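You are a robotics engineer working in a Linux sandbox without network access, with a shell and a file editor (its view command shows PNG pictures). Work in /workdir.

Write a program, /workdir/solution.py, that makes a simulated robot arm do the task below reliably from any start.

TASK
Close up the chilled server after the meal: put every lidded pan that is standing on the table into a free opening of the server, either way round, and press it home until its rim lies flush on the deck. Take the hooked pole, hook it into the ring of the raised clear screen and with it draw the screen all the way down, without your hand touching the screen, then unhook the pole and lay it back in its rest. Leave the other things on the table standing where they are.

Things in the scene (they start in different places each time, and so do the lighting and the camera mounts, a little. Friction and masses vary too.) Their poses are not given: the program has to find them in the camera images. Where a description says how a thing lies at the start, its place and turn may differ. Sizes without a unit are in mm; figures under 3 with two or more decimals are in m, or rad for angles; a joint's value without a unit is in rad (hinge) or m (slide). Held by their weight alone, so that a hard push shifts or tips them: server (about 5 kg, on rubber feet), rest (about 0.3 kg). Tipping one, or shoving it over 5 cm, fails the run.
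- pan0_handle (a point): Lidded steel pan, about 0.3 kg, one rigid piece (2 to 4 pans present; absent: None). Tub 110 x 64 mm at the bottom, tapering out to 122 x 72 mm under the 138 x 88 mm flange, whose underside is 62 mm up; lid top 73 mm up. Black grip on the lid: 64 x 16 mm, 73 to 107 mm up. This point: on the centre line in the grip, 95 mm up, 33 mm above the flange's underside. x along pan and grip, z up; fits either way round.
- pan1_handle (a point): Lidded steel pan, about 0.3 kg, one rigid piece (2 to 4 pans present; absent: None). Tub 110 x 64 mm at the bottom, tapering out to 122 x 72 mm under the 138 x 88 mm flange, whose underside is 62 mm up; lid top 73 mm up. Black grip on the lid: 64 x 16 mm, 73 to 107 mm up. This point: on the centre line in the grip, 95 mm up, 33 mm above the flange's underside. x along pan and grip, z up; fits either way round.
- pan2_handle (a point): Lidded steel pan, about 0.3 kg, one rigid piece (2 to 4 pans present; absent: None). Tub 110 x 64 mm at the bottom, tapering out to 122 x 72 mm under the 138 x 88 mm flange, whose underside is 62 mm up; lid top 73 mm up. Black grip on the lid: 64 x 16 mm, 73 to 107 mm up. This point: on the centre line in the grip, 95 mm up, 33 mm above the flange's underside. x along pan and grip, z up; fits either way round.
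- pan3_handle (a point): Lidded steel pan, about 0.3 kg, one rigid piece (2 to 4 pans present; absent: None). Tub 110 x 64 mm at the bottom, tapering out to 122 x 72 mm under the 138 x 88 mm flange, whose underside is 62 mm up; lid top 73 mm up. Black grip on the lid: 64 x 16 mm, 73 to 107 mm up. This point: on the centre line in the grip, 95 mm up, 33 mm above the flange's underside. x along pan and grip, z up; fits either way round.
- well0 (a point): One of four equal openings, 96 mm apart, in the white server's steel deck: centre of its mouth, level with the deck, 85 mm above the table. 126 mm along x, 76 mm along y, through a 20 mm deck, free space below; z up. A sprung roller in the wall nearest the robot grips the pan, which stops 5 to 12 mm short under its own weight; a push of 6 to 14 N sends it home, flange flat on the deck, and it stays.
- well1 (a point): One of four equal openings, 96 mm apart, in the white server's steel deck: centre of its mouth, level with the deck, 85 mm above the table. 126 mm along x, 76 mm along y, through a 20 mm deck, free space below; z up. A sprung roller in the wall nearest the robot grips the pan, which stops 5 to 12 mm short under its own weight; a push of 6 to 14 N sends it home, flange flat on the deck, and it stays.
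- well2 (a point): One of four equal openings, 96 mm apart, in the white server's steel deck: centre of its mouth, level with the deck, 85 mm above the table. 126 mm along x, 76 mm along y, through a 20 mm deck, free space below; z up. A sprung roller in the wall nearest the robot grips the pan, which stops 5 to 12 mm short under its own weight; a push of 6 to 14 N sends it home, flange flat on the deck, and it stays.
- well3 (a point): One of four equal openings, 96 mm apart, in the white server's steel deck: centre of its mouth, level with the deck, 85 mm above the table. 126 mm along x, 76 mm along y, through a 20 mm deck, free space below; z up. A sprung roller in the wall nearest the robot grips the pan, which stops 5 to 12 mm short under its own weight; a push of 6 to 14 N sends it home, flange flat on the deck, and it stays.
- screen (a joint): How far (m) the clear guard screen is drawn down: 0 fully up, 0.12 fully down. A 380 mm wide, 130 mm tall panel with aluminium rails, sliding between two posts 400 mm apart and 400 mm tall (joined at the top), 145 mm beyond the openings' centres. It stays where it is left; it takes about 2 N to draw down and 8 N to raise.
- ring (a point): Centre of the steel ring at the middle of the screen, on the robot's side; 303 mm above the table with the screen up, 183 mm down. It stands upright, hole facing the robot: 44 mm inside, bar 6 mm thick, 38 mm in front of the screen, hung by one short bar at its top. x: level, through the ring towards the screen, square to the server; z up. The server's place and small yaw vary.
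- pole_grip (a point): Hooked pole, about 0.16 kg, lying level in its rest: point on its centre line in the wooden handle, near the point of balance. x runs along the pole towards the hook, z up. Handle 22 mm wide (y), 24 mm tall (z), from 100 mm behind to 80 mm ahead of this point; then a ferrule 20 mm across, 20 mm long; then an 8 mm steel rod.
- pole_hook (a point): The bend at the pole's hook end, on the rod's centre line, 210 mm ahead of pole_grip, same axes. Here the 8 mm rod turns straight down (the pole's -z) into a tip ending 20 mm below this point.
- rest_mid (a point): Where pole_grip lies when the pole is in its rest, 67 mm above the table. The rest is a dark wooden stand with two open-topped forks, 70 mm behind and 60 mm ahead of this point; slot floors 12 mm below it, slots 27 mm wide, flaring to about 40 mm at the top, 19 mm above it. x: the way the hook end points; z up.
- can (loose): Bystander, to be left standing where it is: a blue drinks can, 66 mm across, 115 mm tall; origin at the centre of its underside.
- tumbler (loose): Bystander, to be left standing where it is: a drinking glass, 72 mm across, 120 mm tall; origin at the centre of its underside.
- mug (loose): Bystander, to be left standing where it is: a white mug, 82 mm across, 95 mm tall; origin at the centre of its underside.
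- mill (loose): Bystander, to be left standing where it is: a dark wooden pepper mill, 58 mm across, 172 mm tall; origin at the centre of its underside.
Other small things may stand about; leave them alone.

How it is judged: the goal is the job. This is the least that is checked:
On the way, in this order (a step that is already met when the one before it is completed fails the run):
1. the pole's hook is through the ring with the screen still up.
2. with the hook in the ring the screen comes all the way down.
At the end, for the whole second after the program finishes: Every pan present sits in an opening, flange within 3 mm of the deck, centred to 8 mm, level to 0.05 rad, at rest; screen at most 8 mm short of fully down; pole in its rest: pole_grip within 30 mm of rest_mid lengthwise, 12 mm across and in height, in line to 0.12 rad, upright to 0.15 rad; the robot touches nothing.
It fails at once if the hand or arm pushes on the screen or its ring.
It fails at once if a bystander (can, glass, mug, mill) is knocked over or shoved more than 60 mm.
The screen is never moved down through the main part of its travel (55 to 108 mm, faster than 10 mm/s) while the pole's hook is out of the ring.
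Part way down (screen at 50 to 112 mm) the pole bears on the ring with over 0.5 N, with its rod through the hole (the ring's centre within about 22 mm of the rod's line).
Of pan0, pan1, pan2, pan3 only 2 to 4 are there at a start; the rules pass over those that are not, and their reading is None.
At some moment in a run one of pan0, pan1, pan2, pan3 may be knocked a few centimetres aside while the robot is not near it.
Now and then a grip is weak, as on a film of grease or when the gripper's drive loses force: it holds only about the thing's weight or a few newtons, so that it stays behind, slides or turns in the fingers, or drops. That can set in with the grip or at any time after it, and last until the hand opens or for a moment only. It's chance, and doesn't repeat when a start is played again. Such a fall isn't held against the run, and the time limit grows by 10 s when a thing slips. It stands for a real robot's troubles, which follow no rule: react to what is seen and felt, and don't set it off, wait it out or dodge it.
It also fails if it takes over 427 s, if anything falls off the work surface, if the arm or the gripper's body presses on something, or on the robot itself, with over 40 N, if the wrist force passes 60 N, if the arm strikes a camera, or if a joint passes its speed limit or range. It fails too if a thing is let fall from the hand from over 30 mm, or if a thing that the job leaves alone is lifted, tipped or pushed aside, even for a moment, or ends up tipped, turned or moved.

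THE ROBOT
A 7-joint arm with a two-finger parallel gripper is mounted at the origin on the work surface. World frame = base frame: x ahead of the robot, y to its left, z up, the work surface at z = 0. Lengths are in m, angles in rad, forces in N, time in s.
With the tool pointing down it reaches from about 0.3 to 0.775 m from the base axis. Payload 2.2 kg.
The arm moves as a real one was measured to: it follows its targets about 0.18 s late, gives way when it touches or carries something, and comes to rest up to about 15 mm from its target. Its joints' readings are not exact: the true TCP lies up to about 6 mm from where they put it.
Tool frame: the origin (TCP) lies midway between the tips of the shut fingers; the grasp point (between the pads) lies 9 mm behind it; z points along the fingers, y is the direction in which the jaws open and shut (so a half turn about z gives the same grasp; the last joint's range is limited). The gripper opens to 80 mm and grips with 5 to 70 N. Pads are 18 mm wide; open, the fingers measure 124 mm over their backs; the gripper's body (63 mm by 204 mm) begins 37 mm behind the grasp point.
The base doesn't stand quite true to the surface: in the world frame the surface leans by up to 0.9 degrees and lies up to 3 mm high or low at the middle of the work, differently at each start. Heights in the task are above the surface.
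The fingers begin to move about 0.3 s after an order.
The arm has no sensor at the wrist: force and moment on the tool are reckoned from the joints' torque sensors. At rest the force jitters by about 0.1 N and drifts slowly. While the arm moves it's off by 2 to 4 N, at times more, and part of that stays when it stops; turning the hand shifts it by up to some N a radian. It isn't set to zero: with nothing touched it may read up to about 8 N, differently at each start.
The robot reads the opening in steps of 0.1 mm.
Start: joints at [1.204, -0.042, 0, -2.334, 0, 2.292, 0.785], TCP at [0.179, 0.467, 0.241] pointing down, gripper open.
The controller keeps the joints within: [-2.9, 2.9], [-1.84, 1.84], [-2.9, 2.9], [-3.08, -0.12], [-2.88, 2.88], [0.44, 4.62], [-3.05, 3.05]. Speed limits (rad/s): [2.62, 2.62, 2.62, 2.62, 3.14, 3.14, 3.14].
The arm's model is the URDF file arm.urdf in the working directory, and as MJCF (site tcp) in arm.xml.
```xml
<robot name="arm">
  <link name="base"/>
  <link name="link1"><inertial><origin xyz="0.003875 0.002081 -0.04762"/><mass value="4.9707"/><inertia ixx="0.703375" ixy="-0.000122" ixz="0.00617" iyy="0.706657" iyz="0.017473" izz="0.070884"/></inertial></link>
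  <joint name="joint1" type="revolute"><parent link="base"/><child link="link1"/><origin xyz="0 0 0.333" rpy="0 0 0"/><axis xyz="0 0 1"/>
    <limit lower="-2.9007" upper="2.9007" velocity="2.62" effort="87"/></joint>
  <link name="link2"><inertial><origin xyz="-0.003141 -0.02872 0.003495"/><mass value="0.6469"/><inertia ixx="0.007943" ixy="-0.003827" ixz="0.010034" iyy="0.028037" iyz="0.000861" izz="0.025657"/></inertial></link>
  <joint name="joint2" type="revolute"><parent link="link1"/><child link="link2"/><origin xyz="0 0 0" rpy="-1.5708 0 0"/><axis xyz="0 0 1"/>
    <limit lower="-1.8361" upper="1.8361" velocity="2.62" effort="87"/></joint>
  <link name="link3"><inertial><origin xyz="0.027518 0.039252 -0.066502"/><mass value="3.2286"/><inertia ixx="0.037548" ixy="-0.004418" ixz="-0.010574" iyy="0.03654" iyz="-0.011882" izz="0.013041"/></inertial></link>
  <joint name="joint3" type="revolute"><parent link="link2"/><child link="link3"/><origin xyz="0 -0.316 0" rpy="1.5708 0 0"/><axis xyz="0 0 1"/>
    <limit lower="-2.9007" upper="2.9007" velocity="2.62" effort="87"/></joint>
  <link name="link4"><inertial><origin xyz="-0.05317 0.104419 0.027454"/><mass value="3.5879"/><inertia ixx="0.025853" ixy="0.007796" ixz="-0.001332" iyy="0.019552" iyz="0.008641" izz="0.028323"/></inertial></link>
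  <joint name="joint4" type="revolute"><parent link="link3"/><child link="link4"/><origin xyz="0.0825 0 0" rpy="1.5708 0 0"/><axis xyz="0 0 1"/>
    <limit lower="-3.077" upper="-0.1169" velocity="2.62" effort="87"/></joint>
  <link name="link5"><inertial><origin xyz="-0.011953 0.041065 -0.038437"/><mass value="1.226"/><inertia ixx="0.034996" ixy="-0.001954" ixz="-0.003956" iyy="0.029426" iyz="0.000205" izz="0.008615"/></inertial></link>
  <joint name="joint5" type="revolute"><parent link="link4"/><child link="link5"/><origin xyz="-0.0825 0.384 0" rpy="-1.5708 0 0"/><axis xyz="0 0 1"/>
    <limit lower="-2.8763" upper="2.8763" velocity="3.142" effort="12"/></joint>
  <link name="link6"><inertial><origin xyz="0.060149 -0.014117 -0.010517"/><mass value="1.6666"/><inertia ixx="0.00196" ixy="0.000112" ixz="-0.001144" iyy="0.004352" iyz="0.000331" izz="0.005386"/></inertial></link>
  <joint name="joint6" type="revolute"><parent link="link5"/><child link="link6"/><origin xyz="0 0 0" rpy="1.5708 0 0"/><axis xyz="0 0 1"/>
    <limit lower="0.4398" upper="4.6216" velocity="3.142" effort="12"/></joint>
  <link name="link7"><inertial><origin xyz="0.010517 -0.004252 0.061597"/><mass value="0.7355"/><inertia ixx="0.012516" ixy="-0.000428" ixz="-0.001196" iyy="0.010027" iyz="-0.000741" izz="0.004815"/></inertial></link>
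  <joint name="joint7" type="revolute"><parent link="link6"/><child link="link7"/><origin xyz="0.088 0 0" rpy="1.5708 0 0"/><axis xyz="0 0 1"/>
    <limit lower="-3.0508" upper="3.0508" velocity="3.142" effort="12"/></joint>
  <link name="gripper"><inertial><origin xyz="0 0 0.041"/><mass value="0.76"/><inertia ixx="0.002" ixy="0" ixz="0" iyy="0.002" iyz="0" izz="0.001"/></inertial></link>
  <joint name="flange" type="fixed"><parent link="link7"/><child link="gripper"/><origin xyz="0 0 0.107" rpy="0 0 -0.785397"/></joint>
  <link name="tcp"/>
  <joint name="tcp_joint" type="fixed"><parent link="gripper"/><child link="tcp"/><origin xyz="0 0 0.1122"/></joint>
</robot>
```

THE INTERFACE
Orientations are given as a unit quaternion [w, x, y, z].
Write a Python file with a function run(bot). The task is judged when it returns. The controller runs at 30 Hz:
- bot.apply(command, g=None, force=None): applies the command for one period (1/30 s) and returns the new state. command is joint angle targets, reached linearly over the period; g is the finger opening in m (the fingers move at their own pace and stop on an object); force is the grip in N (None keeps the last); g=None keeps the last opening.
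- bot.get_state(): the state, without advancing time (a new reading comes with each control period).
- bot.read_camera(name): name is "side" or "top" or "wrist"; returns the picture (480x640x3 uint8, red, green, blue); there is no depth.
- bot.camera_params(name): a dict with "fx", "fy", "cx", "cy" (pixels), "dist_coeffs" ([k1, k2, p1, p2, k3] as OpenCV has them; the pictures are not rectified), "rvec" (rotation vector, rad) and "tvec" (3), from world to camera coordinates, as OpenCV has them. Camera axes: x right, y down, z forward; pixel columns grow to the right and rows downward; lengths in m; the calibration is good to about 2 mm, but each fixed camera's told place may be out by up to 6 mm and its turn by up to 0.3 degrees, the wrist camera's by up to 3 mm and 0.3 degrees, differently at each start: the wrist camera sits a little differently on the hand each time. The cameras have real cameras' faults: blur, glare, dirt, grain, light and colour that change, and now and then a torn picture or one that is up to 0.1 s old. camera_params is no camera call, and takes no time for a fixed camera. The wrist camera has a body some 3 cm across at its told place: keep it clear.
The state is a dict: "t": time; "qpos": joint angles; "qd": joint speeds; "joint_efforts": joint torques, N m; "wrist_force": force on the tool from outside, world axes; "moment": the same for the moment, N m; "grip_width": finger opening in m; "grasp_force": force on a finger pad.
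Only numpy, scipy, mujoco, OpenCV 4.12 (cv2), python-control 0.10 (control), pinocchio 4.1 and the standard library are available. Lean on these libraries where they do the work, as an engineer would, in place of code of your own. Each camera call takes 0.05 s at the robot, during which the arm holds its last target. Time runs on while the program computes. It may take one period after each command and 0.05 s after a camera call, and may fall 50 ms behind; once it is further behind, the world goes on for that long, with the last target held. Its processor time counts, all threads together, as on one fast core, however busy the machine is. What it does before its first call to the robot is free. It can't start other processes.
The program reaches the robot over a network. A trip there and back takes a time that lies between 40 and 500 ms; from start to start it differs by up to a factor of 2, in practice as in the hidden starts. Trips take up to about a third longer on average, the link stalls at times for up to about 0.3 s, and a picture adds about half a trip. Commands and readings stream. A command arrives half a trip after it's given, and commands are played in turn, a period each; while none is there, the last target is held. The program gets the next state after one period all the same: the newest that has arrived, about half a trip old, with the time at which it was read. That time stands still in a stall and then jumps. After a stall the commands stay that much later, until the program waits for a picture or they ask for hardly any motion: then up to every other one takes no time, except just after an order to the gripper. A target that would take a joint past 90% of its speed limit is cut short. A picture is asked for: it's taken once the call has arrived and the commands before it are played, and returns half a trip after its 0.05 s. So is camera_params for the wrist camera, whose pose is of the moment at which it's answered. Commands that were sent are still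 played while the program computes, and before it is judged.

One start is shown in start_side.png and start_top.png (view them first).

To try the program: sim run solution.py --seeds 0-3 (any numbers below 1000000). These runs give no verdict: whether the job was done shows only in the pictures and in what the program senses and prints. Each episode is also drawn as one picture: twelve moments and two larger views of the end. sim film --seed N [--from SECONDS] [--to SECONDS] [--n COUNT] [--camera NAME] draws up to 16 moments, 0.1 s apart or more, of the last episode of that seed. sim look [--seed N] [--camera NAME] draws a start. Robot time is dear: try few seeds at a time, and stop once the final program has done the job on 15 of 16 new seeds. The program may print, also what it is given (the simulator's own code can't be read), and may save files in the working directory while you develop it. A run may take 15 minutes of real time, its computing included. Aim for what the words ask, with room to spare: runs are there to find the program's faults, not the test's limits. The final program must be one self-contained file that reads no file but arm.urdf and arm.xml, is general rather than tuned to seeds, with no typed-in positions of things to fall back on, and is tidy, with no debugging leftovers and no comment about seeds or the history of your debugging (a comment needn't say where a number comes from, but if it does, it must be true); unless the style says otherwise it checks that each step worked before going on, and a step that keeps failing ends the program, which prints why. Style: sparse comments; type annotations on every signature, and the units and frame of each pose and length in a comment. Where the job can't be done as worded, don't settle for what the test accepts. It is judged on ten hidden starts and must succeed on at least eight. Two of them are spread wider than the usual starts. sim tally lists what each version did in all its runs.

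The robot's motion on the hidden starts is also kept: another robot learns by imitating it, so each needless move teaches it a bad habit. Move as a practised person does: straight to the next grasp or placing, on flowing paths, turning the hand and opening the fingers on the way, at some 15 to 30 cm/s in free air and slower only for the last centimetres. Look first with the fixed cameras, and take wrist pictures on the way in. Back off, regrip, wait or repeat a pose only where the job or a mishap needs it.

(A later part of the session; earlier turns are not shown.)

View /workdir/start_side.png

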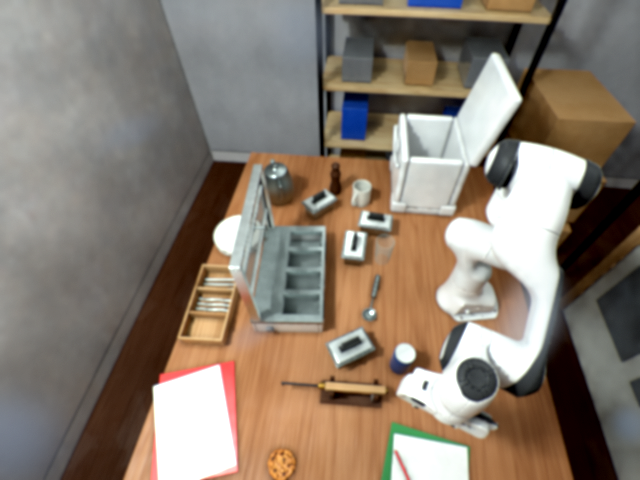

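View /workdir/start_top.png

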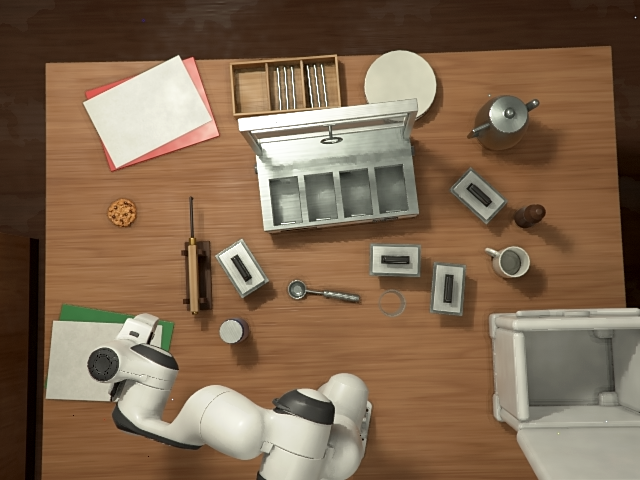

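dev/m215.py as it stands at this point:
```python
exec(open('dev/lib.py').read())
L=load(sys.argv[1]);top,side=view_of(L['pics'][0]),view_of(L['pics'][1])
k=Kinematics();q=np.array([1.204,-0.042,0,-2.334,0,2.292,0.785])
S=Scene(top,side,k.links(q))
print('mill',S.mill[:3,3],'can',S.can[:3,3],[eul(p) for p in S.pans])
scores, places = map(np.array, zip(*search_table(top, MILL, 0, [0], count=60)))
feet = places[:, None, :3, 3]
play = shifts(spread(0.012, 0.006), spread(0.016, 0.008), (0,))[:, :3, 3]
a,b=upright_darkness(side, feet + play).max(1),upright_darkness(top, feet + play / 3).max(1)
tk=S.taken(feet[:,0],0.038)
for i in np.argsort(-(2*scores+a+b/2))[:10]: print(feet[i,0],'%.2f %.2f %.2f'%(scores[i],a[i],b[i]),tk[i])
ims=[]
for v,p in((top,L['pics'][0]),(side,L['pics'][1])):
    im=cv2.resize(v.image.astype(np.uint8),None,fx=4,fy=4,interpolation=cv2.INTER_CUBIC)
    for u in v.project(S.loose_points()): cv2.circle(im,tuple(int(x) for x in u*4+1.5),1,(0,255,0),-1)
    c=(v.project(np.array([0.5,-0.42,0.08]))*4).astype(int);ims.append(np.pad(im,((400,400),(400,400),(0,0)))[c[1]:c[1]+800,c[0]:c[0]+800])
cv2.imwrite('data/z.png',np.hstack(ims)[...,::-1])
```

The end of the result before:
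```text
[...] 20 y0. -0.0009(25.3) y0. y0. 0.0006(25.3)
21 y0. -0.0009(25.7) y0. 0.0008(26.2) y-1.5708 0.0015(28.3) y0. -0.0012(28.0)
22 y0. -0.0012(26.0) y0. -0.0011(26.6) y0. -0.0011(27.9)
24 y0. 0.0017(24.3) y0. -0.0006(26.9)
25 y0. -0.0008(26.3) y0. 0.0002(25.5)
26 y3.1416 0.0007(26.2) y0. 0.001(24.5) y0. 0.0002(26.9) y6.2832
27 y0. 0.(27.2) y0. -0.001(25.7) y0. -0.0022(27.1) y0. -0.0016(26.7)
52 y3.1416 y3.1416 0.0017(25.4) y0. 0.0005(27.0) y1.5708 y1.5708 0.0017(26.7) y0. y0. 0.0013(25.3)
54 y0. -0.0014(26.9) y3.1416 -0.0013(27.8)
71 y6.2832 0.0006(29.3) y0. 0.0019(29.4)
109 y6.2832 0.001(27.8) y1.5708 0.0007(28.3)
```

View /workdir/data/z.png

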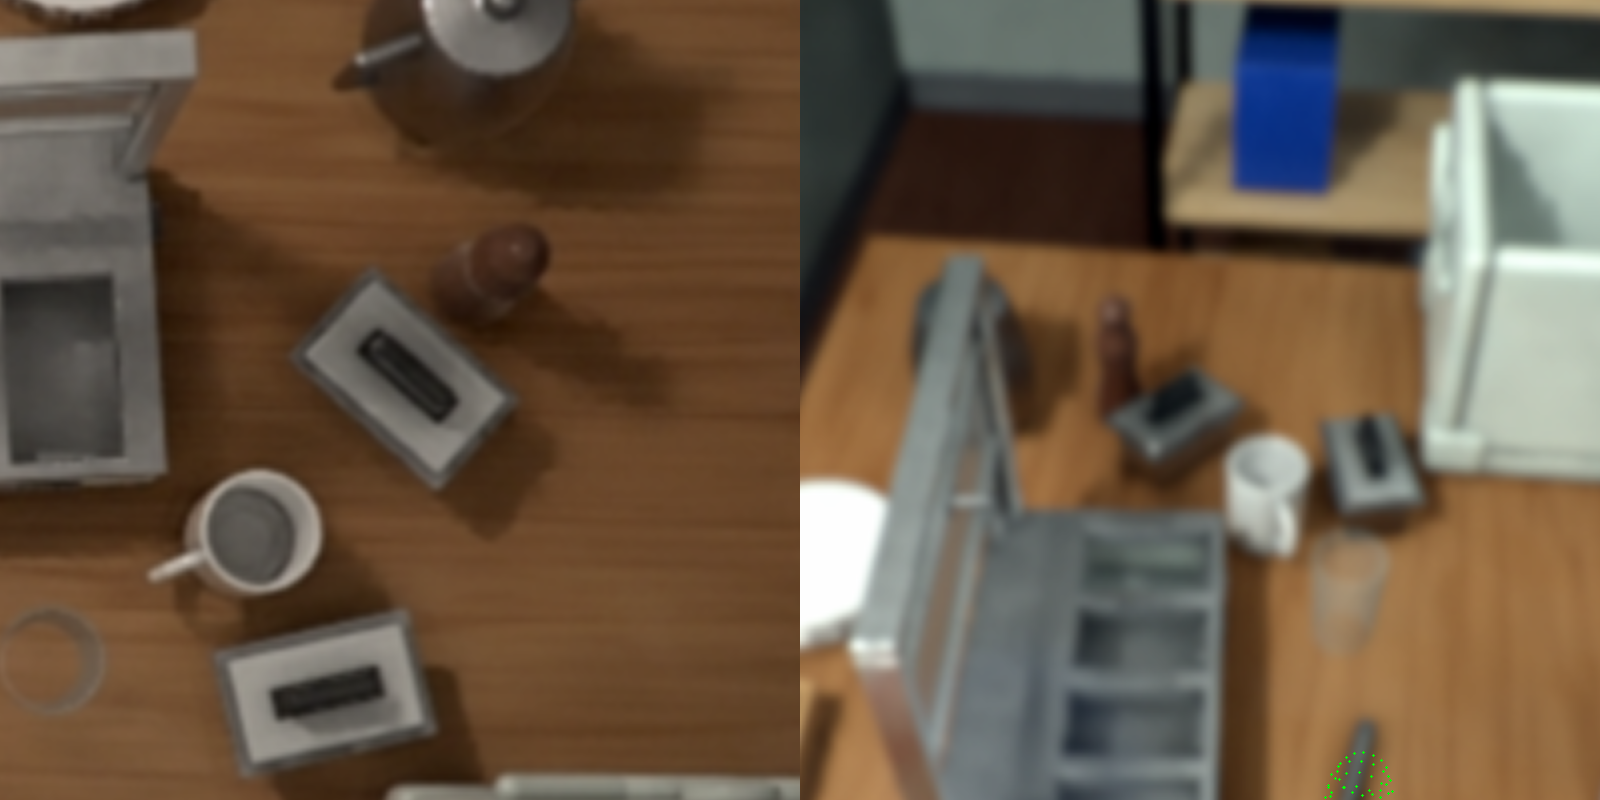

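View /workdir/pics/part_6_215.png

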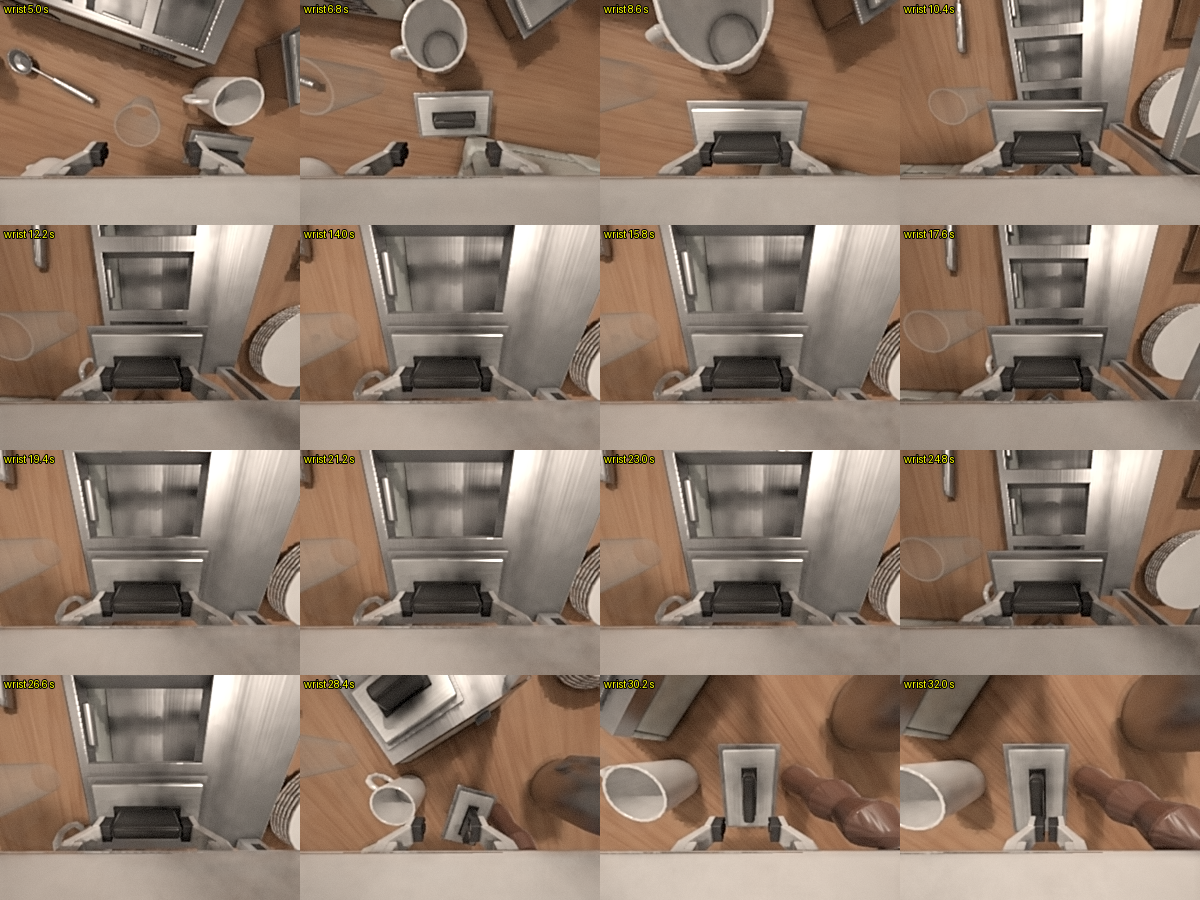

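```bash
cd /workdir && ls dev; cat dev/dry.py | head -70; ls data/top_* | wc -l; ls data/side_* | wc -l; cat >> dev/m215.py <<'E'
d=norm(feet[:,0,:2]-[0.57,-0.48],axis=1)
for i in np.argsort(d)[:4]: print('near',i,feet[i,0],'%.2f %.2f %.2f'%(scores[i],a[i],b[i]),tk[i])
E
python dev/m215.py 215 | tail -4; time sim look --seed 300 --camera top
```

```text
audit.py
audit2.py
cal2.py
cal3.py
cal4.py
calpole.py
cap.py
com.py
com_tail.py
dry.py
ends.py
explore.py
fer.py
first.py
ident.py
ident2.py
lib.py
m215.py
meas.py
meas2.py
meas3.py
mkcal.py
mom.py
plot.py
plotdyn.py
pz.py
pz2.py
rail.py
reach.py
rect.py
rep.py
scr.py
scr2.py
show.py
sol_dev.py
stats.py
t5.py
tail.py
theld.py
tik.py
tmask.py
tmill.py
tmill2.py
tobs.py
tobs2.py
touch.py
tp.py
tpan.py
tscene.py
ttop.py
weak.py
zoom.py
zoom2.py
# dry run of the planner on stored top pictures with an ideal arm: reach, clearance, lengths
exec(open('dev/lib.py').read())
T=pickle.load(open('data/tops.pkl','rb'));L=load(20);K=Kinematics()
RP=shell([box((.104,.11),(-.028,.028),(.169,.25))],.005)
class B:
    def __init__(s,k):s.k=k;s.st=dict(L['pics'][0]['state'])
    def get_state(s):return s.st
    def camera_params(s,n):return L['pics'][2]['params'] if n=='wrist' else T[s.k][1]
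    def read_camera(s,n):return T[s.k][0]
for k in (range(int(sys.argv[1]),int(sys.argv[2])) if len(sys.argv)==3 else map(int,sys.argv[1:])):
    tt=0;b=B(k);J=Job(b);arm=J.arm;rep=[];J.server_seen=True
    side=np.array([norm(J.scene.mill[:2,3]-p[:2,3]) for p in J.pans])
    def fol(track,**kw):
        jt=arm.joint_track(track)
        if jt is None:raise Failure('reach')
        arm.state=b.st=dict(b.st,qpos=jt[-1]);arm.at_rest=True
        if len(jt)>1.25*len(track):rep.append('slow %.1f'%(len(jt)/len(track)))
        fol.track=track
        if J.drop==0 and not hasattr(J,'v'):
            H=track_poses(track[::2]);fol.c=np.minimum(fol.c,[clearance(H,hand_boxes(.044),carry(J.server,P),.06).min() for P in(RP,FRAME_POINTS)]+[clearance(H,hand_boxes(.044),J.scene.loose_points(),.06).min()])
        return True
    fol.c=np.ones(3)
    arm.follow=fol;tr=J.travel
    def travel(goal,floor,boxes,points,**kw):
        global tt;t=time.process_time();tr(goal,floor,boxes,points);tt=max(tt,time.process_time()-t);c=clearance(track_poses(fol.track[::2]),boxes,points)
        if c.min()<min(.006,c[0]-.001,c[-1]-.001):
            H=track_poses(fol.track[::2])[c.argmin()];d=[clearance(H[None],[b],points)[0] for b in boxes];bi=int(np.argmin(d));pt=min(points,key=lambda p:clearance(H[None],[boxes[bi]],p[None])[0])
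            rep.append('tight %.3f (%.3f) #%d at %d/%d box %d pt %s can %.2f mill %.2f'%(c.min(),c[0],travel.n,c.argmin(),len(c),bi,carry(inv(J.server),pt),norm(pt[:2]-J.scene.can[:2,3]),norm(pt[:2]-J.scene.mill[:2,3])))
        travel.n+=1;return True
    travel.n=0;J.travel=travel
    try:
        while J.pans:
            J.pans.sort(key=lambda pan: norm(pan[:2, 3] - arm.here[:2, 3]));plan=J.assign();g=plan.grasp
            if plan.cost>1:rep.append('cost %.1f'%plan.cost)
            J.travel(raised(J.pans[0]@g.hand,HOVER),J.floor()+.04,hand_boxes(g.opening),J.obstacles());pan=J.pans.pop(0);arm.move([(pan@g.hand,.1)]);held=inv(g.hand)
            at=lambda h:J.well(plan.well)@shifted((0,0,h))@pose(yaw=plan.turn)@g.hand
            J.travel(at(.087),J.floor()+.022+PAN_HEIGHT-held[2,3],[*hand_boxes(g.width),*placed(held,PAN_BODY[:2])],J.obstacles());arm.move([(at(0),.1)]);J.seated[plan.well]=J.well(plan.well)
        g=J.choose_pole_grasp();J.hover_over_pole(J.pole,g);pick=J.pole@pose(roll=g.roll)@g.hand;arm.move([(pick,.1)]);h=Hold(inv(g.hand),.0215,None)
        c=clearance(pick[None],hand_boxes(.05),J.obstacles(J.pole))[0]
        if c<.009:rep.append('polegrasp %.3f'%c)
        J.v=v=J.vantage(h);J.travel(v,J.floor()+.04,h.boxes(),J.obstacles(J.pole))
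        if arm.row_of(v,carry(J.ring(0),np.array([.043,0,-.083])))<10:rep.append('blind')
        arm.move([(h.hand_for(J.ring(0),-.032,THREAD),.15),(h.hand_for(J.ring(0),.017,THREAD),.06),(h.hand_for(J.ring(.12),.017,-.051),.12),(h.hand_for(J.ring(.12),.017,THREAD),.12),(h.hand_for(J.ring(.12),-.03,THREAD),.1)],.4);J.drop=.12
        if hand_vector(g.hand)[4]>-.2:arm.move([(J.vantage(h),.15)])
        J.travel(raised(pick,.05),J.floor()+.045,h.boxes(),J.obstacles(J.pole));arm.move([(pick,.1)]);J.hover_over_pole(J.pole,g)
    except Failure as e:rep.append('FAIL %s #%d'%(e,travel.n))
    if (fol.c<[.016,.012,.009]).any():rep.append('ring/frame/loose %s'%fol.c)
    print('#',k,*fol.c,tt)
    if rep:print(k,len(J.seated),*rep,sep=' | ')
120
12
near 19 [ 0.5975 -0.49    0.    ] 0.39 0.66 -0.04 False
near 41 [ 0.53   -0.4175  0.    ] 0.30 0.35 0.20 True
near 48 [ 0.5125 -0.57    0.    ] 0.29 -0.01 0.20 False
near 10 [ 0.4475 -0.4875  0.    ] 0.43 -0.09 0.53 True
picture: /workdir/pics/look_137.png

real	0m3.147s
user	0m0.030s
sys	0m0.005s
```

```bash
cd /workdir && cat dev/tmill2.py; sed -n 1,25p dev/first.py; grep -n "tops.pkl" dev/*.py; sim look --help | head -20; python - <<'E'
import pickle,cv2,numpy as np
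T=pickle.load(open('data/tops.pkl','rb'));print(type(T),len(T),T[50][0].shape,T[50][1],T[5][1],T[6][1])
print(cv2.imread('pics/look_137.png').shape)
E
```

```text
exec(''.join(open('src/'+f).read() for f in ('a_head.py','b_models.py','c_vision.py')))
import pickle,time
np.set_printoptions(precision=2,suppress=True,linewidth=150)
C=pickle.load(open('data/pairs.pkl','rb'))
MILL_PROFILE=((0.045,0.024),(0.075,0.024),(0.1,0.026),(0.125,0.02),(0.148,0.021))
def upright(v,feet):
        f=lambda P:np.log(v.sample(v.project(P))[...,:2].mean(-1)+10)
        ray=(feet-v.eye)*[1,1,0];ray/=norm(ray,axis=-1,keepdims=True);side=ray[...,[1,0,2]]*[-1,1,0]
        s=0
        for z,r in MILL_PROFILE:
            P=feet+[0,0,z]
            core=np.maximum(f(P+side*r*.5),f(P-side*r*.5));rim=np.minimum(f(P+side*(r+.012)),f(P-side*(r+.012)))
            s=s+np.tanh((rim-core)/.25)
        s=s+np.tanh((f(feet+[0,0,.172]+ray*.04)-core)/.25)
        return s/6
out=[]
G=np.array([(a,b,0) for a in np.arange(-2,3)*.006 for b in np.arange(-2,3)*.008])
for s in sorted(C):
    D=C[s];V=[View(D[c][0],D[c+'_p']) for c in('top','side')];t=time.process_time()
    a=search(V[0],MILL,pose((.45,0,0)),(.3,.62),[0],count=60);feet=np.array([P[:3,3] for _,P in a]);c=np.array([x for x,_ in a])
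    u=upright(V[1],feet[:,None]+G).max(1);w=upright(V[0],feet[:,None]+G*.3).max(1);S=2*c+u+.5*w;o=np.argsort(-S)
    r=np.c_[S,c,u,w,feet[:,:2]][o];far=norm(r[:,4:]-r[0,4:],axis=1)>.07
    print(s,o[0],r[0],r[far][0],round(time.process_time()-t,2));row=[]
    for v in V:
        P=np.array([[*r[0][4:],0],[*r[0][4:],.172]]);u=v.project(P);c=u.mean(0).astype(int);im=v.image.clip(0,255).astype('uint8')[...,::-1].copy()
        for x in u:cv2.circle(im,tuple(x.round().astype(int)),1,(0,255,0),-1)
        row.append(cv2.resize(cv2.getRectSubPix(im,(60,80),tuple(map(float,c))),None,fx=2,fy=2))
    out.append(np.hstack(row))
cv2.imwrite('data/z.png',np.vstack([np.hstack(out[i:i+8]) for i in range(0,40,8)]))
exec(open('dev/lib.py').read())
class B:
    def __init__(s,L):s.L=L
    def get_state(s):return s.L['pics'][0]['state']
    def camera_params(s,n):
        if n=='wrist':return load(20)['pics'][2]['params']
        return s.L['pics'][n=='side']['params']
    def read_camera(s,n):return s.L['pics'][n=='side']['image']
for s in sys.argv[1:]:
    J=Job(B(load(s)));print([eul(p)[[0,1,3]] for p in J.pans],eul(J.server))
    def fol(track,**k):
        q=J.arm.q
        for v,h in zip(track[::6],track_poses(track[::6])):q=J.arm.kin.solve(h,q,10,.1);print(v,'%.3f'%np.hypot(*v[:2]),q,'%.2f'%J.arm.kin.margin(q))
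        raise Failure
    J.arm.follow=fol
    try:J.seat_pans()
    except Failure:pass
dev/dry.py:3:T=pickle.load(open('data/tops.pkl','rb'));L=load(20);K=Kinematics()
dev/mkcal.py:22:pickle.dump(out,open('data/tops.pkl','wb'))
dev/reach.py:4:T=pickle.load(open('data/tops.pkl','rb'));print(type(T),len(T),type(T[0]) if isinstance(T,list) else list(T)[:3])
dev/stats.py:4:T=pickle.load(open('data/tops.pkl','rb'));res=pickle.load(open('data/res.pkl','rb'));ob=pickle.load(open('data/obs.pkl','rb'))
dev/tmask.py:3:T=pickle.load(open('data/tops.pkl','rb'));res=pickle.load(open('data/res.pkl','rb'));out=[]
dev/tobs.py:4:T=pickle.load(open('data/tops.pkl','rb'));res=pickle.load(open('data/res.pkl','rb'));o={}
dev/tobs2.py:4:T=pickle.load(open('data/tops.pkl','rb'));res=pickle.load(open('data/res.pkl','rb'));o={};gaps=[]
dev/tpan.py:2:T=pickle.load(open('data/tops.pkl','rb'));res=pickle.load(open('data/res.pkl','rb'));R=[]
dev/ttop.py:4:T=pickle.load(open('data/tops.pkl','rb'));res={}
usage: sim look [-h] [--seed SEED] [--camera CAMERA]

options:
  -h, --help       show this help message and exit
  --seed SEED
  --camera CAMERA
<class 'dict'> 120 (480, 640, 3) {'fx': 760.6, 'fy': 760.6, 'cx': 347.9, 'cy': 228.9, 'dist_coeffs': array([0.0874, 0.    , 0.    , 0.    , 0.    ]), 'rvec': array([ 2.16699242, -2.17709581,  0.08895243]), 'tvec': array([-0.05659196,  0.47559617,  2.07053858])} {'fx': 760.6, 'fy': 760.6, 'cx': 347.9, 'cy': 228.9, 'dist_coeffs': array([0.0874, 0.    , 0.    , 0.    , 0.    ]), 'rvec': array([ 2.15516925, -2.18744983,  0.08936313]), 'tvec': array([-0.05415461,  0.47511665,  2.09275494])} {'fx': 760.6, 'fy': 760.6, 'cx': 347.9, 'cy': 228.9, 'dist_coeffs': array([0.0874, 0.    , 0.    , 0.    , 0.    ]), 'rvec': array([ 2.17857902, -2.16512662,  0.09068127]), 'tvec': array([-0.0632986 ,  0.48917343,  2.08521981])}
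(480, 640, 3)
```

```bash
cd /workdir && cat dev/mkcal.py; python - <<'E'
import pickle,cv2,numpy as np
C=pickle.load(open('data/pairs.pkl','rb'));print(len(C),C[5].keys(),type(C[5]['top']),len(C[5]['top']),C[5]['side_p'],C[6]['side_p'])
r=pickle.load(open('data/mill.pkl','rb'));print(type(r),len(r))
E
python dev/tmill2.py | cut -c1-150
```

View /workdir/data/z.png

```text
# calibrations for the `sim look` pictures, by aligning them on the fixed clutter with a calibrated start
import cv2,numpy as np,pickle,glob
D=pickle.load(open(sorted(glob.glob('data/cap*'))[3],'rb'));p=D['top_p']
K=np.array([[p['fx'],0,p['cx']],[0,p['fy'],p['cy']],[0,0,1]])
def prep(im):
    g=cv2.cvtColor(cv2.undistort(im,K,p['dist_coeffs']),cv2.COLOR_RGB2GRAY);g=cv2.GaussianBlur(g.astype('f4'),(0,0),1)
    m=np.hypot(cv2.Sobel(g,-1,1,0),cv2.Sobel(g,-1,0,1));return m/(cv2.GaussianBlur(m,(0,0),12)+3)
ref=prep(cv2.imread('data/top_0.png')[...,::-1].copy())
R=cv2.Rodrigues(p['rvec'])[0];C=-R.T@p['tvec']
pts=[(120,205),(105,160),(205,130),(200,70),(505,120),(300,288),(340,292),(490,325),(60,315),(60,60),(600,60),(500,410)]
out={}
for s in range(120):
    im=cv2.imread(f'data/top_{s}.png')[...,::-1].copy();g=cv2.copyMakeBorder(prep(im),60,60,60,60,0);a=[];b=[]
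    for x,y in pts:
        r=cv2.matchTemplate(g[y+60-50:y+60+50,x+60-50:x+60+50],ref[y-24:y+24,x-24:x+24],cv2.TM_CCOEFF_NORMED);_,v,_,l=cv2.minMaxLoc(r)
        a.append((x,y));b.append((x+l[0]-26,y+l[1]-26))
    A,inl=cv2.estimateAffinePartial2D(np.float32(a),np.float32(b),ransacReprojThreshold=2.5)
    uv=np.float64(pts);ray=(np.c_[uv,np.ones(len(uv))]@np.linalg.inv(K).T)@R;W=C-ray*C[2]/ray[:,2:]
    ok,rv,tv=cv2.solvePnP(W,uv@A[:,:2].T+A[:,2],K,None,p['rvec'].copy(),p['tvec'].copy(),True)
    out[s]=(im,dict(p,rvec=rv.ravel(),tvec=tv.ravel()))
    if inl.sum()<6:print(s,inl.sum())
pickle.dump(out,open('data/tops.pkl','wb'))
40 dict_keys(['top', 'top_p', 'side', 'side_p']) <class 'list'> 1 {'fx': 334.0, 'fy': 334.0, 'cx': 330.64285714285717, 'cy': 248.07142857142858, 'dist_coeffs': array([-0.0295,  0.    ,  0.    ,  0.    ,  0.    ]), 'rvec': array([ 0.13821416, -2.91153022,  1.02639656]), 'tvec': array([0.45445995, 0.2081344 , 1.23010225])} {'fx': 334.0, 'fy': 334.0, 'cx': 330.64285714285717, 'cy': 248.07142857142858, 'dist_coeffs': array([-0.0295,  0.    ,  0.    ,  0.    ,  0.    ]), 'rvec': array([ 0.16922781, -2.93940138,  1.05923644]), 'tvec': array([0.43857915, 0.23180292, 1.23222091])}
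<class 'dict'> 120
0 1 [ 2.73  0.65  0.95  0.96  0.53 -0.49] [ 1.57  0.53  0.05  0.94  0.46 -0.04] 0.03
1 1 [ 2.67  0.62  1.    0.87  0.57 -0.46] [1.85 0.34 0.71 0.92 0.54 0.22] 0.03
2 6 [ 2.03  0.51  0.87  0.28  0.57 -0.5 ] [ 1.96  0.72  0.54 -0.02  0.33  0.1 ] 0.02
3 9 [ 1.67  0.43  0.87 -0.11  0.62  0.16] [1.66 0.46 0.63 0.21 0.33 0.04] 0.02
4 0 [ 2.39  0.64  0.89  0.44  0.52 -0.54] [1.65 0.46 0.45 0.58 0.58 0.1 ] 0.02
5 1 [ 2.67  0.67  0.93  0.82  0.56 -0.5 ] [2.21 0.88 0.23 0.42 0.32 0.1 ] 0.02
6 10 [2.25 0.4  0.99 0.9  0.51 0.07] [ 2.12  0.62  0.87  0.02  0.52 -0.54] 0.02
7 2 [ 2.1   0.53  0.71  0.69  0.55 -0.56] [1.93 0.32 0.81 0.96 0.33 0.2 ] 0.02
8 3 [ 2.56  0.61  1.    0.68  0.57 -0.49] [ 2.03  0.65  0.23  1.    0.65 -0.12] 0.02
9 0 [ 2.59  0.62  0.89  0.92  0.55 -0.52] [2.02 0.59 0.36 0.94 0.6  0.23] 0.03
10 1 [ 2.74  0.65  0.98  0.92  0.57 -0.48] [ 1.86  0.48  0.43  0.95  0.59 -0.22] 0.02
11 0 [ 2.55  0.68  1.    0.38  0.5  -0.54] [1.63 0.46 0.67 0.07 0.48 0.1 ] 0.02
12 0 [ 2.83  0.67  1.    0.99  0.54 -0.48] [1.88 0.29 0.91 0.76 0.27 0.34] 0.02
13 1 [ 2.34  0.59  1.    0.32  0.57 -0.5 ] [1.94 0.76 0.27 0.29 0.33 0.1 ] 0.03
14 1 [ 2.75  0.63  1.    0.97  0.54 -0.48] [1.91 0.57 0.36 0.83 0.29 0.18] 0.03
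15 0 [ 3.06  0.78  1.    1.    0.51 -0.52] [1.9  0.29 0.85 0.95 0.52 0.21] 0.03
16 2 [ 2.89  0.71  1.    0.96  0.58 -0.52] [2.21 0.39 0.97 0.94 0.3  0.32] 0.03
17 3 [ 2.05  0.52  0.7   0.62  0.49 -0.5 ] [ 1.61  0.43  0.37  0.79  0.64 -0.04] 0.02
18 1 [ 2.1   0.61  0.69  0.39  0.58 -0.54] [ 1.46  0.68  0.2  -0.2   0.32  0.1 ] 0.02
19 1 [ 3.09  0.8   1.    1.    0.51 -0.49] [2.25 0.85 0.22 0.66 0.33 0.1 ] 0.03
20 1 [ 2.64  0.63  1.    0.76  0.53 -0.53] [ 1.71  0.43  0.39  0.9   0.48 -0.13] 0.03
21 1 [ 2.75  0.69  0.98  0.76  0.55 -0.5 ] [2.25 0.55 0.65 0.97 0.53 0.17] 0.03
22 3 [ 2.21  0.56  0.92  0.36  0.56 -0.47] [1.93 0.38 0.83 0.69 0.62 0.19] 0.03
23 0 [ 2.87  0.7   0.99  0.95  0.58 -0.49] [2.46 0.5  0.98 0.94 0.38 0.24] 0.02
24 1 [ 2.78  0.72  1.    0.69  0.53 -0.49] [2.   0.73 0.42 0.25 0.31 0.1 ] 0.03
25 0 [ 2.99  0.75  1.    0.99  0.58 -0.51] [ 2.26  0.48  0.94  0.73  0.47 -0.16] 0.02
26 0 [ 2.63  0.72  0.92  0.52  0.49 -0.52] [ 1.8   0.4   0.88  0.23  0.47 -0.09] 0.03
27 9 [ 2.18  0.4   0.93  0.89  0.56 -0.45] [ 1.6   0.37  0.51  0.69  0.37 -0.39] 0.02
28 2 [ 2.75  0.64  0.98  0.99  0.58 -0.53] [1.65 0.39 0.41 0.88 0.34 0.02] 0.02
29 1 [ 2.09  0.57  0.84  0.24  0.53 -0.52] [2.07 0.35 0.89 0.97 0.5  0.18] 0.02
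30 0 [ 3.07  0.79  0.99  0.99  0.55 -0.49] [ 2.01  0.43  0.71  0.85  0.53 -0.4 ] 0.02
31 1 [ 2.08  0.54  0.98  0.04  0.53 -0.49] [ 1.48  0.27  0.67  0.53  0.48 -0.42] 0.02
32 1 [ 2.35  0.57  0.98  0.47  0.54 -0.47] [1.89 0.76 0.32 0.12 0.32 0.11] 0.02
33 1 [ 2.19  0.64  0.48  0.84  0.55 -0.55] [1.91 0.64 0.46 0.35 0.32 0.1 ] 0.02
34 1 [ 2.64  0.74  0.67  1.    0.55 -0.56] [ 2.07  0.79  0.5  -0.03  0.32  0.1 ] 0.02
35 0 [ 2.39  0.66  0.86  0.42  0.54 -0.54] [2.14 0.53 0.78 0.61 0.27 0.36] 0.02
36 1 [ 2.56  0.59  0.99  0.78  0.51 -0.52] [2.42 0.57 0.81 0.94 0.35 0.14] 0.02
37 0 [ 2.7   0.68  0.98  0.72  0.53 -0.49] [ 1.72  0.49  0.27  0.93  0.62 -0.1 ] 0.02
38 0 [ 2.85  0.68  1.    0.99  0.54 -0.5 ] [ 1.75  0.5   0.28  0.95  0.41 -0.45] 0.03
39 0 [ 2.95  0.73  0.99  0.99  0.55 -0.54] [1.86 0.35 0.69 0.94 0.36 0.07] 0.02
```

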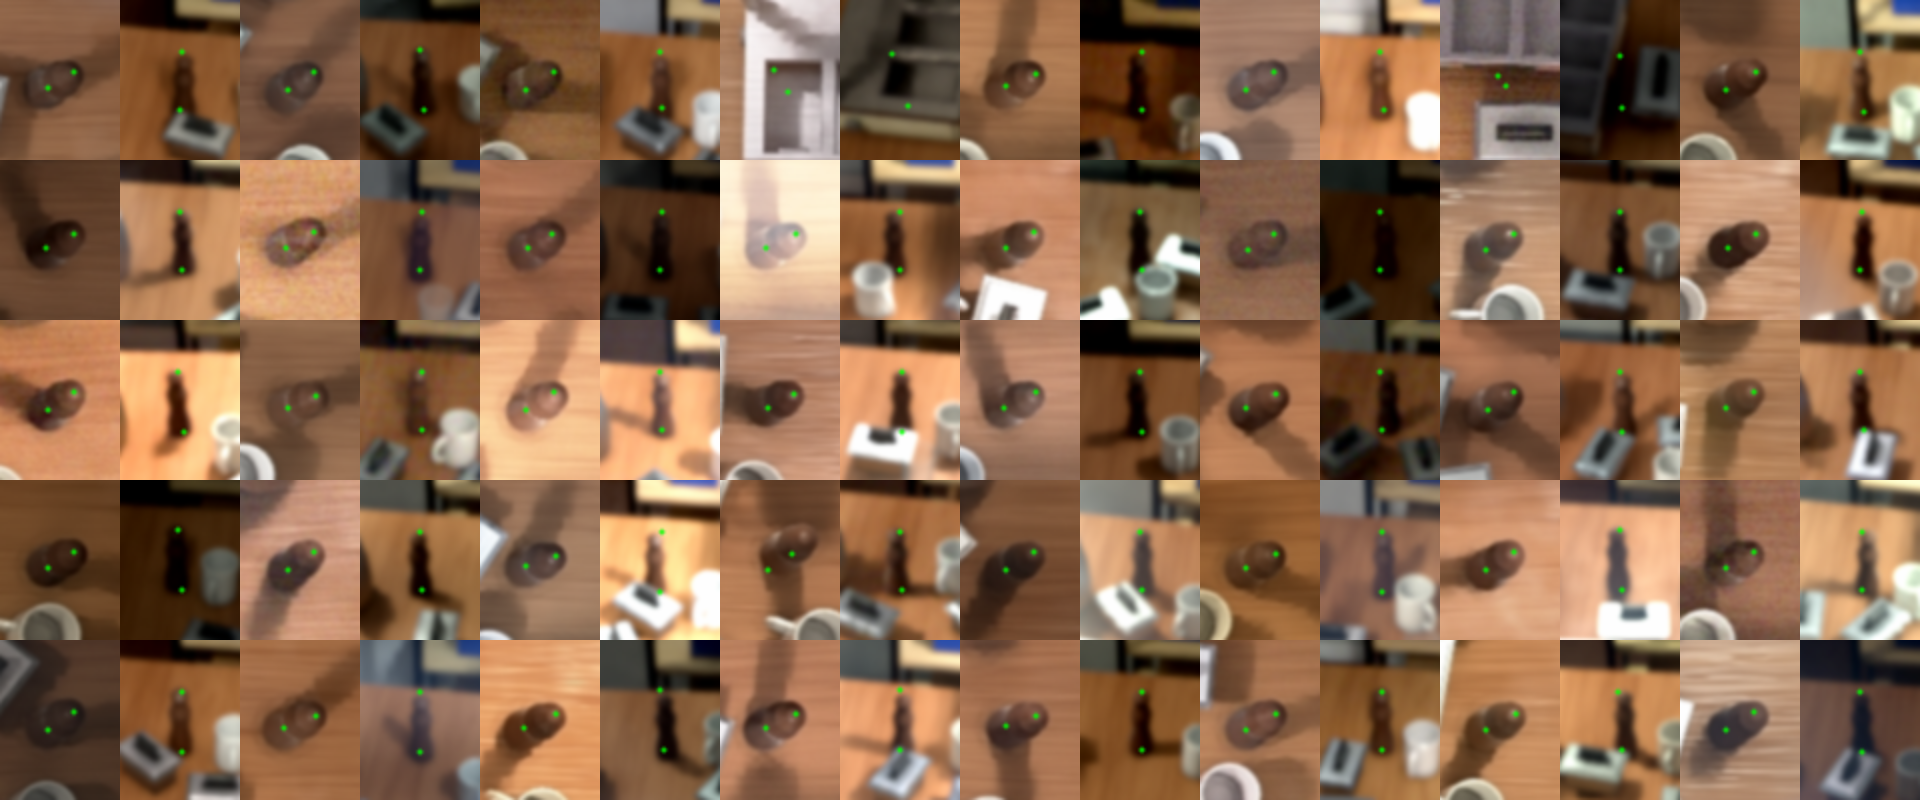

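```bash
cd /workdir && cat > dev/mp.py <<'E'
exec(open('dev/lib.py').read())
L=load(215);foot=np.array([float(sys.argv[1]),float(sys.argv[2]),0.0045]);out=[]
for v,f in [(view_of(L['pics'][13]),foot),(view_of(L['pics'][14]),foot),(view_of(L['pics'][1]),foot-[.007,-.007,.0045])]:
    away=(f-v.eye)*[1,1,0];away/=norm(away);ac=away[[1,0,2]]*[-1,1,0]
    u,z=np.meshgrid(np.arange(-.06,.06,.00025),np.arange(.2,-.04,-.00025))
    im=(v.sample(v.project(f+u[...,None]*ac+z[...,None]*[0,0,1]))*1.6).clip(0,255).astype('uint8')
    for k in range(0,19,2):cv2.line(im,(0,800-k*40),(20,800-k*40),(0,255,0));cv2.putText(im,str(k*10),(22,804-k*40),0,.4,(0,255,0))
    for k in(-3,-2,0,2,3):im[::8,240+k*40]=255
    out.append(im)
im=(view_of(L['pics'][14]).image*1.6).clip(0,255).astype('uint8')[150:390,360:560]
cv2.imwrite('data/z.png',np.hstack(out+[cv2.resize(im,None,fx=4,fy=4,interpolation=cv2.INTER_CUBIC)[:,:700]])[...,::-1])
E
python dev/mp.py 0.592 -0.492
```

View /workdir/data/z.png

```bash
cd /workdir && mkdir -p data/look && cat > dev/looks.sh <<'E'
for s in $(seq $1 $2); do for c in top side; do p=$(sim look --seed $s --camera $c | sed 's/picture: //'); mv $p data/look/${c}_$s.png; done; done
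E
(sh dev/looks.sh 215 215; sh dev/looks.sh 5 5; sh dev/looks.sh 300 449) > /tmp/looks.log 2>&1 &
sleep 1; echo started
```

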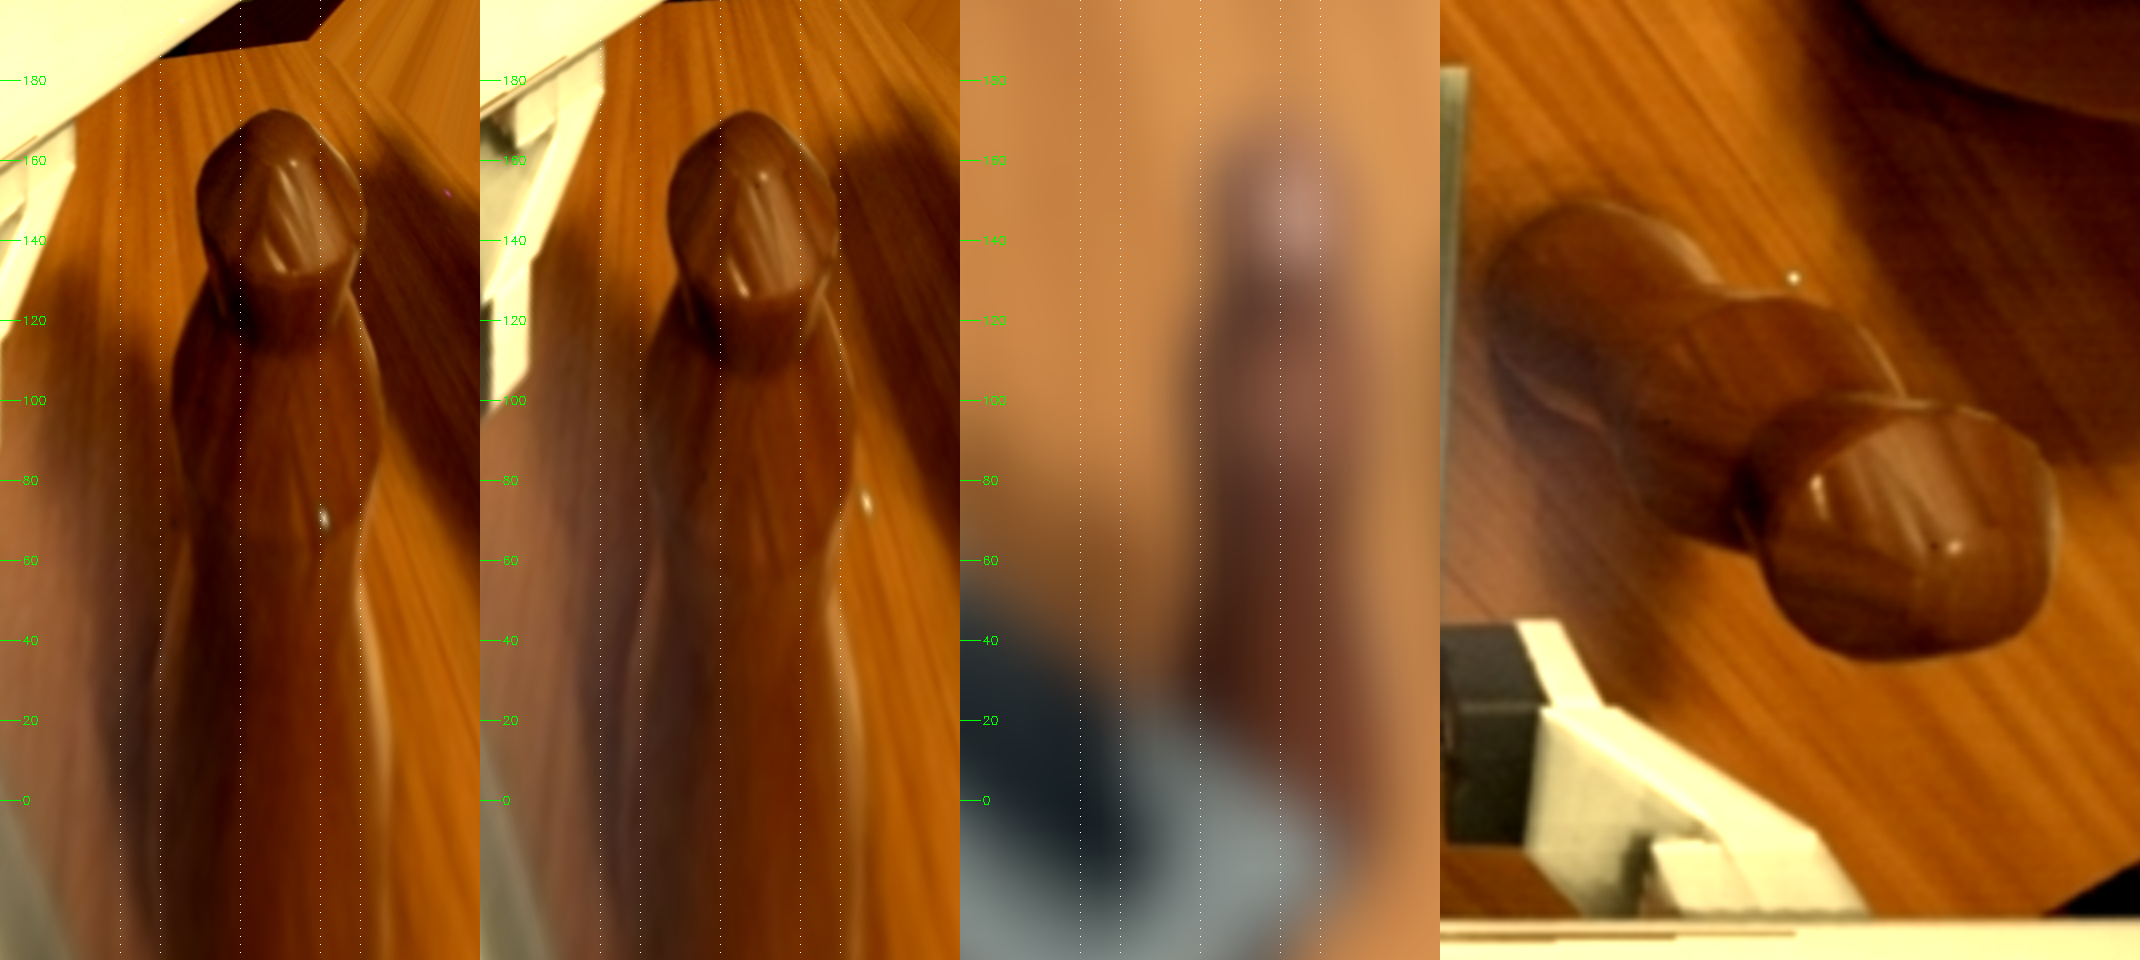

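```text
started
```

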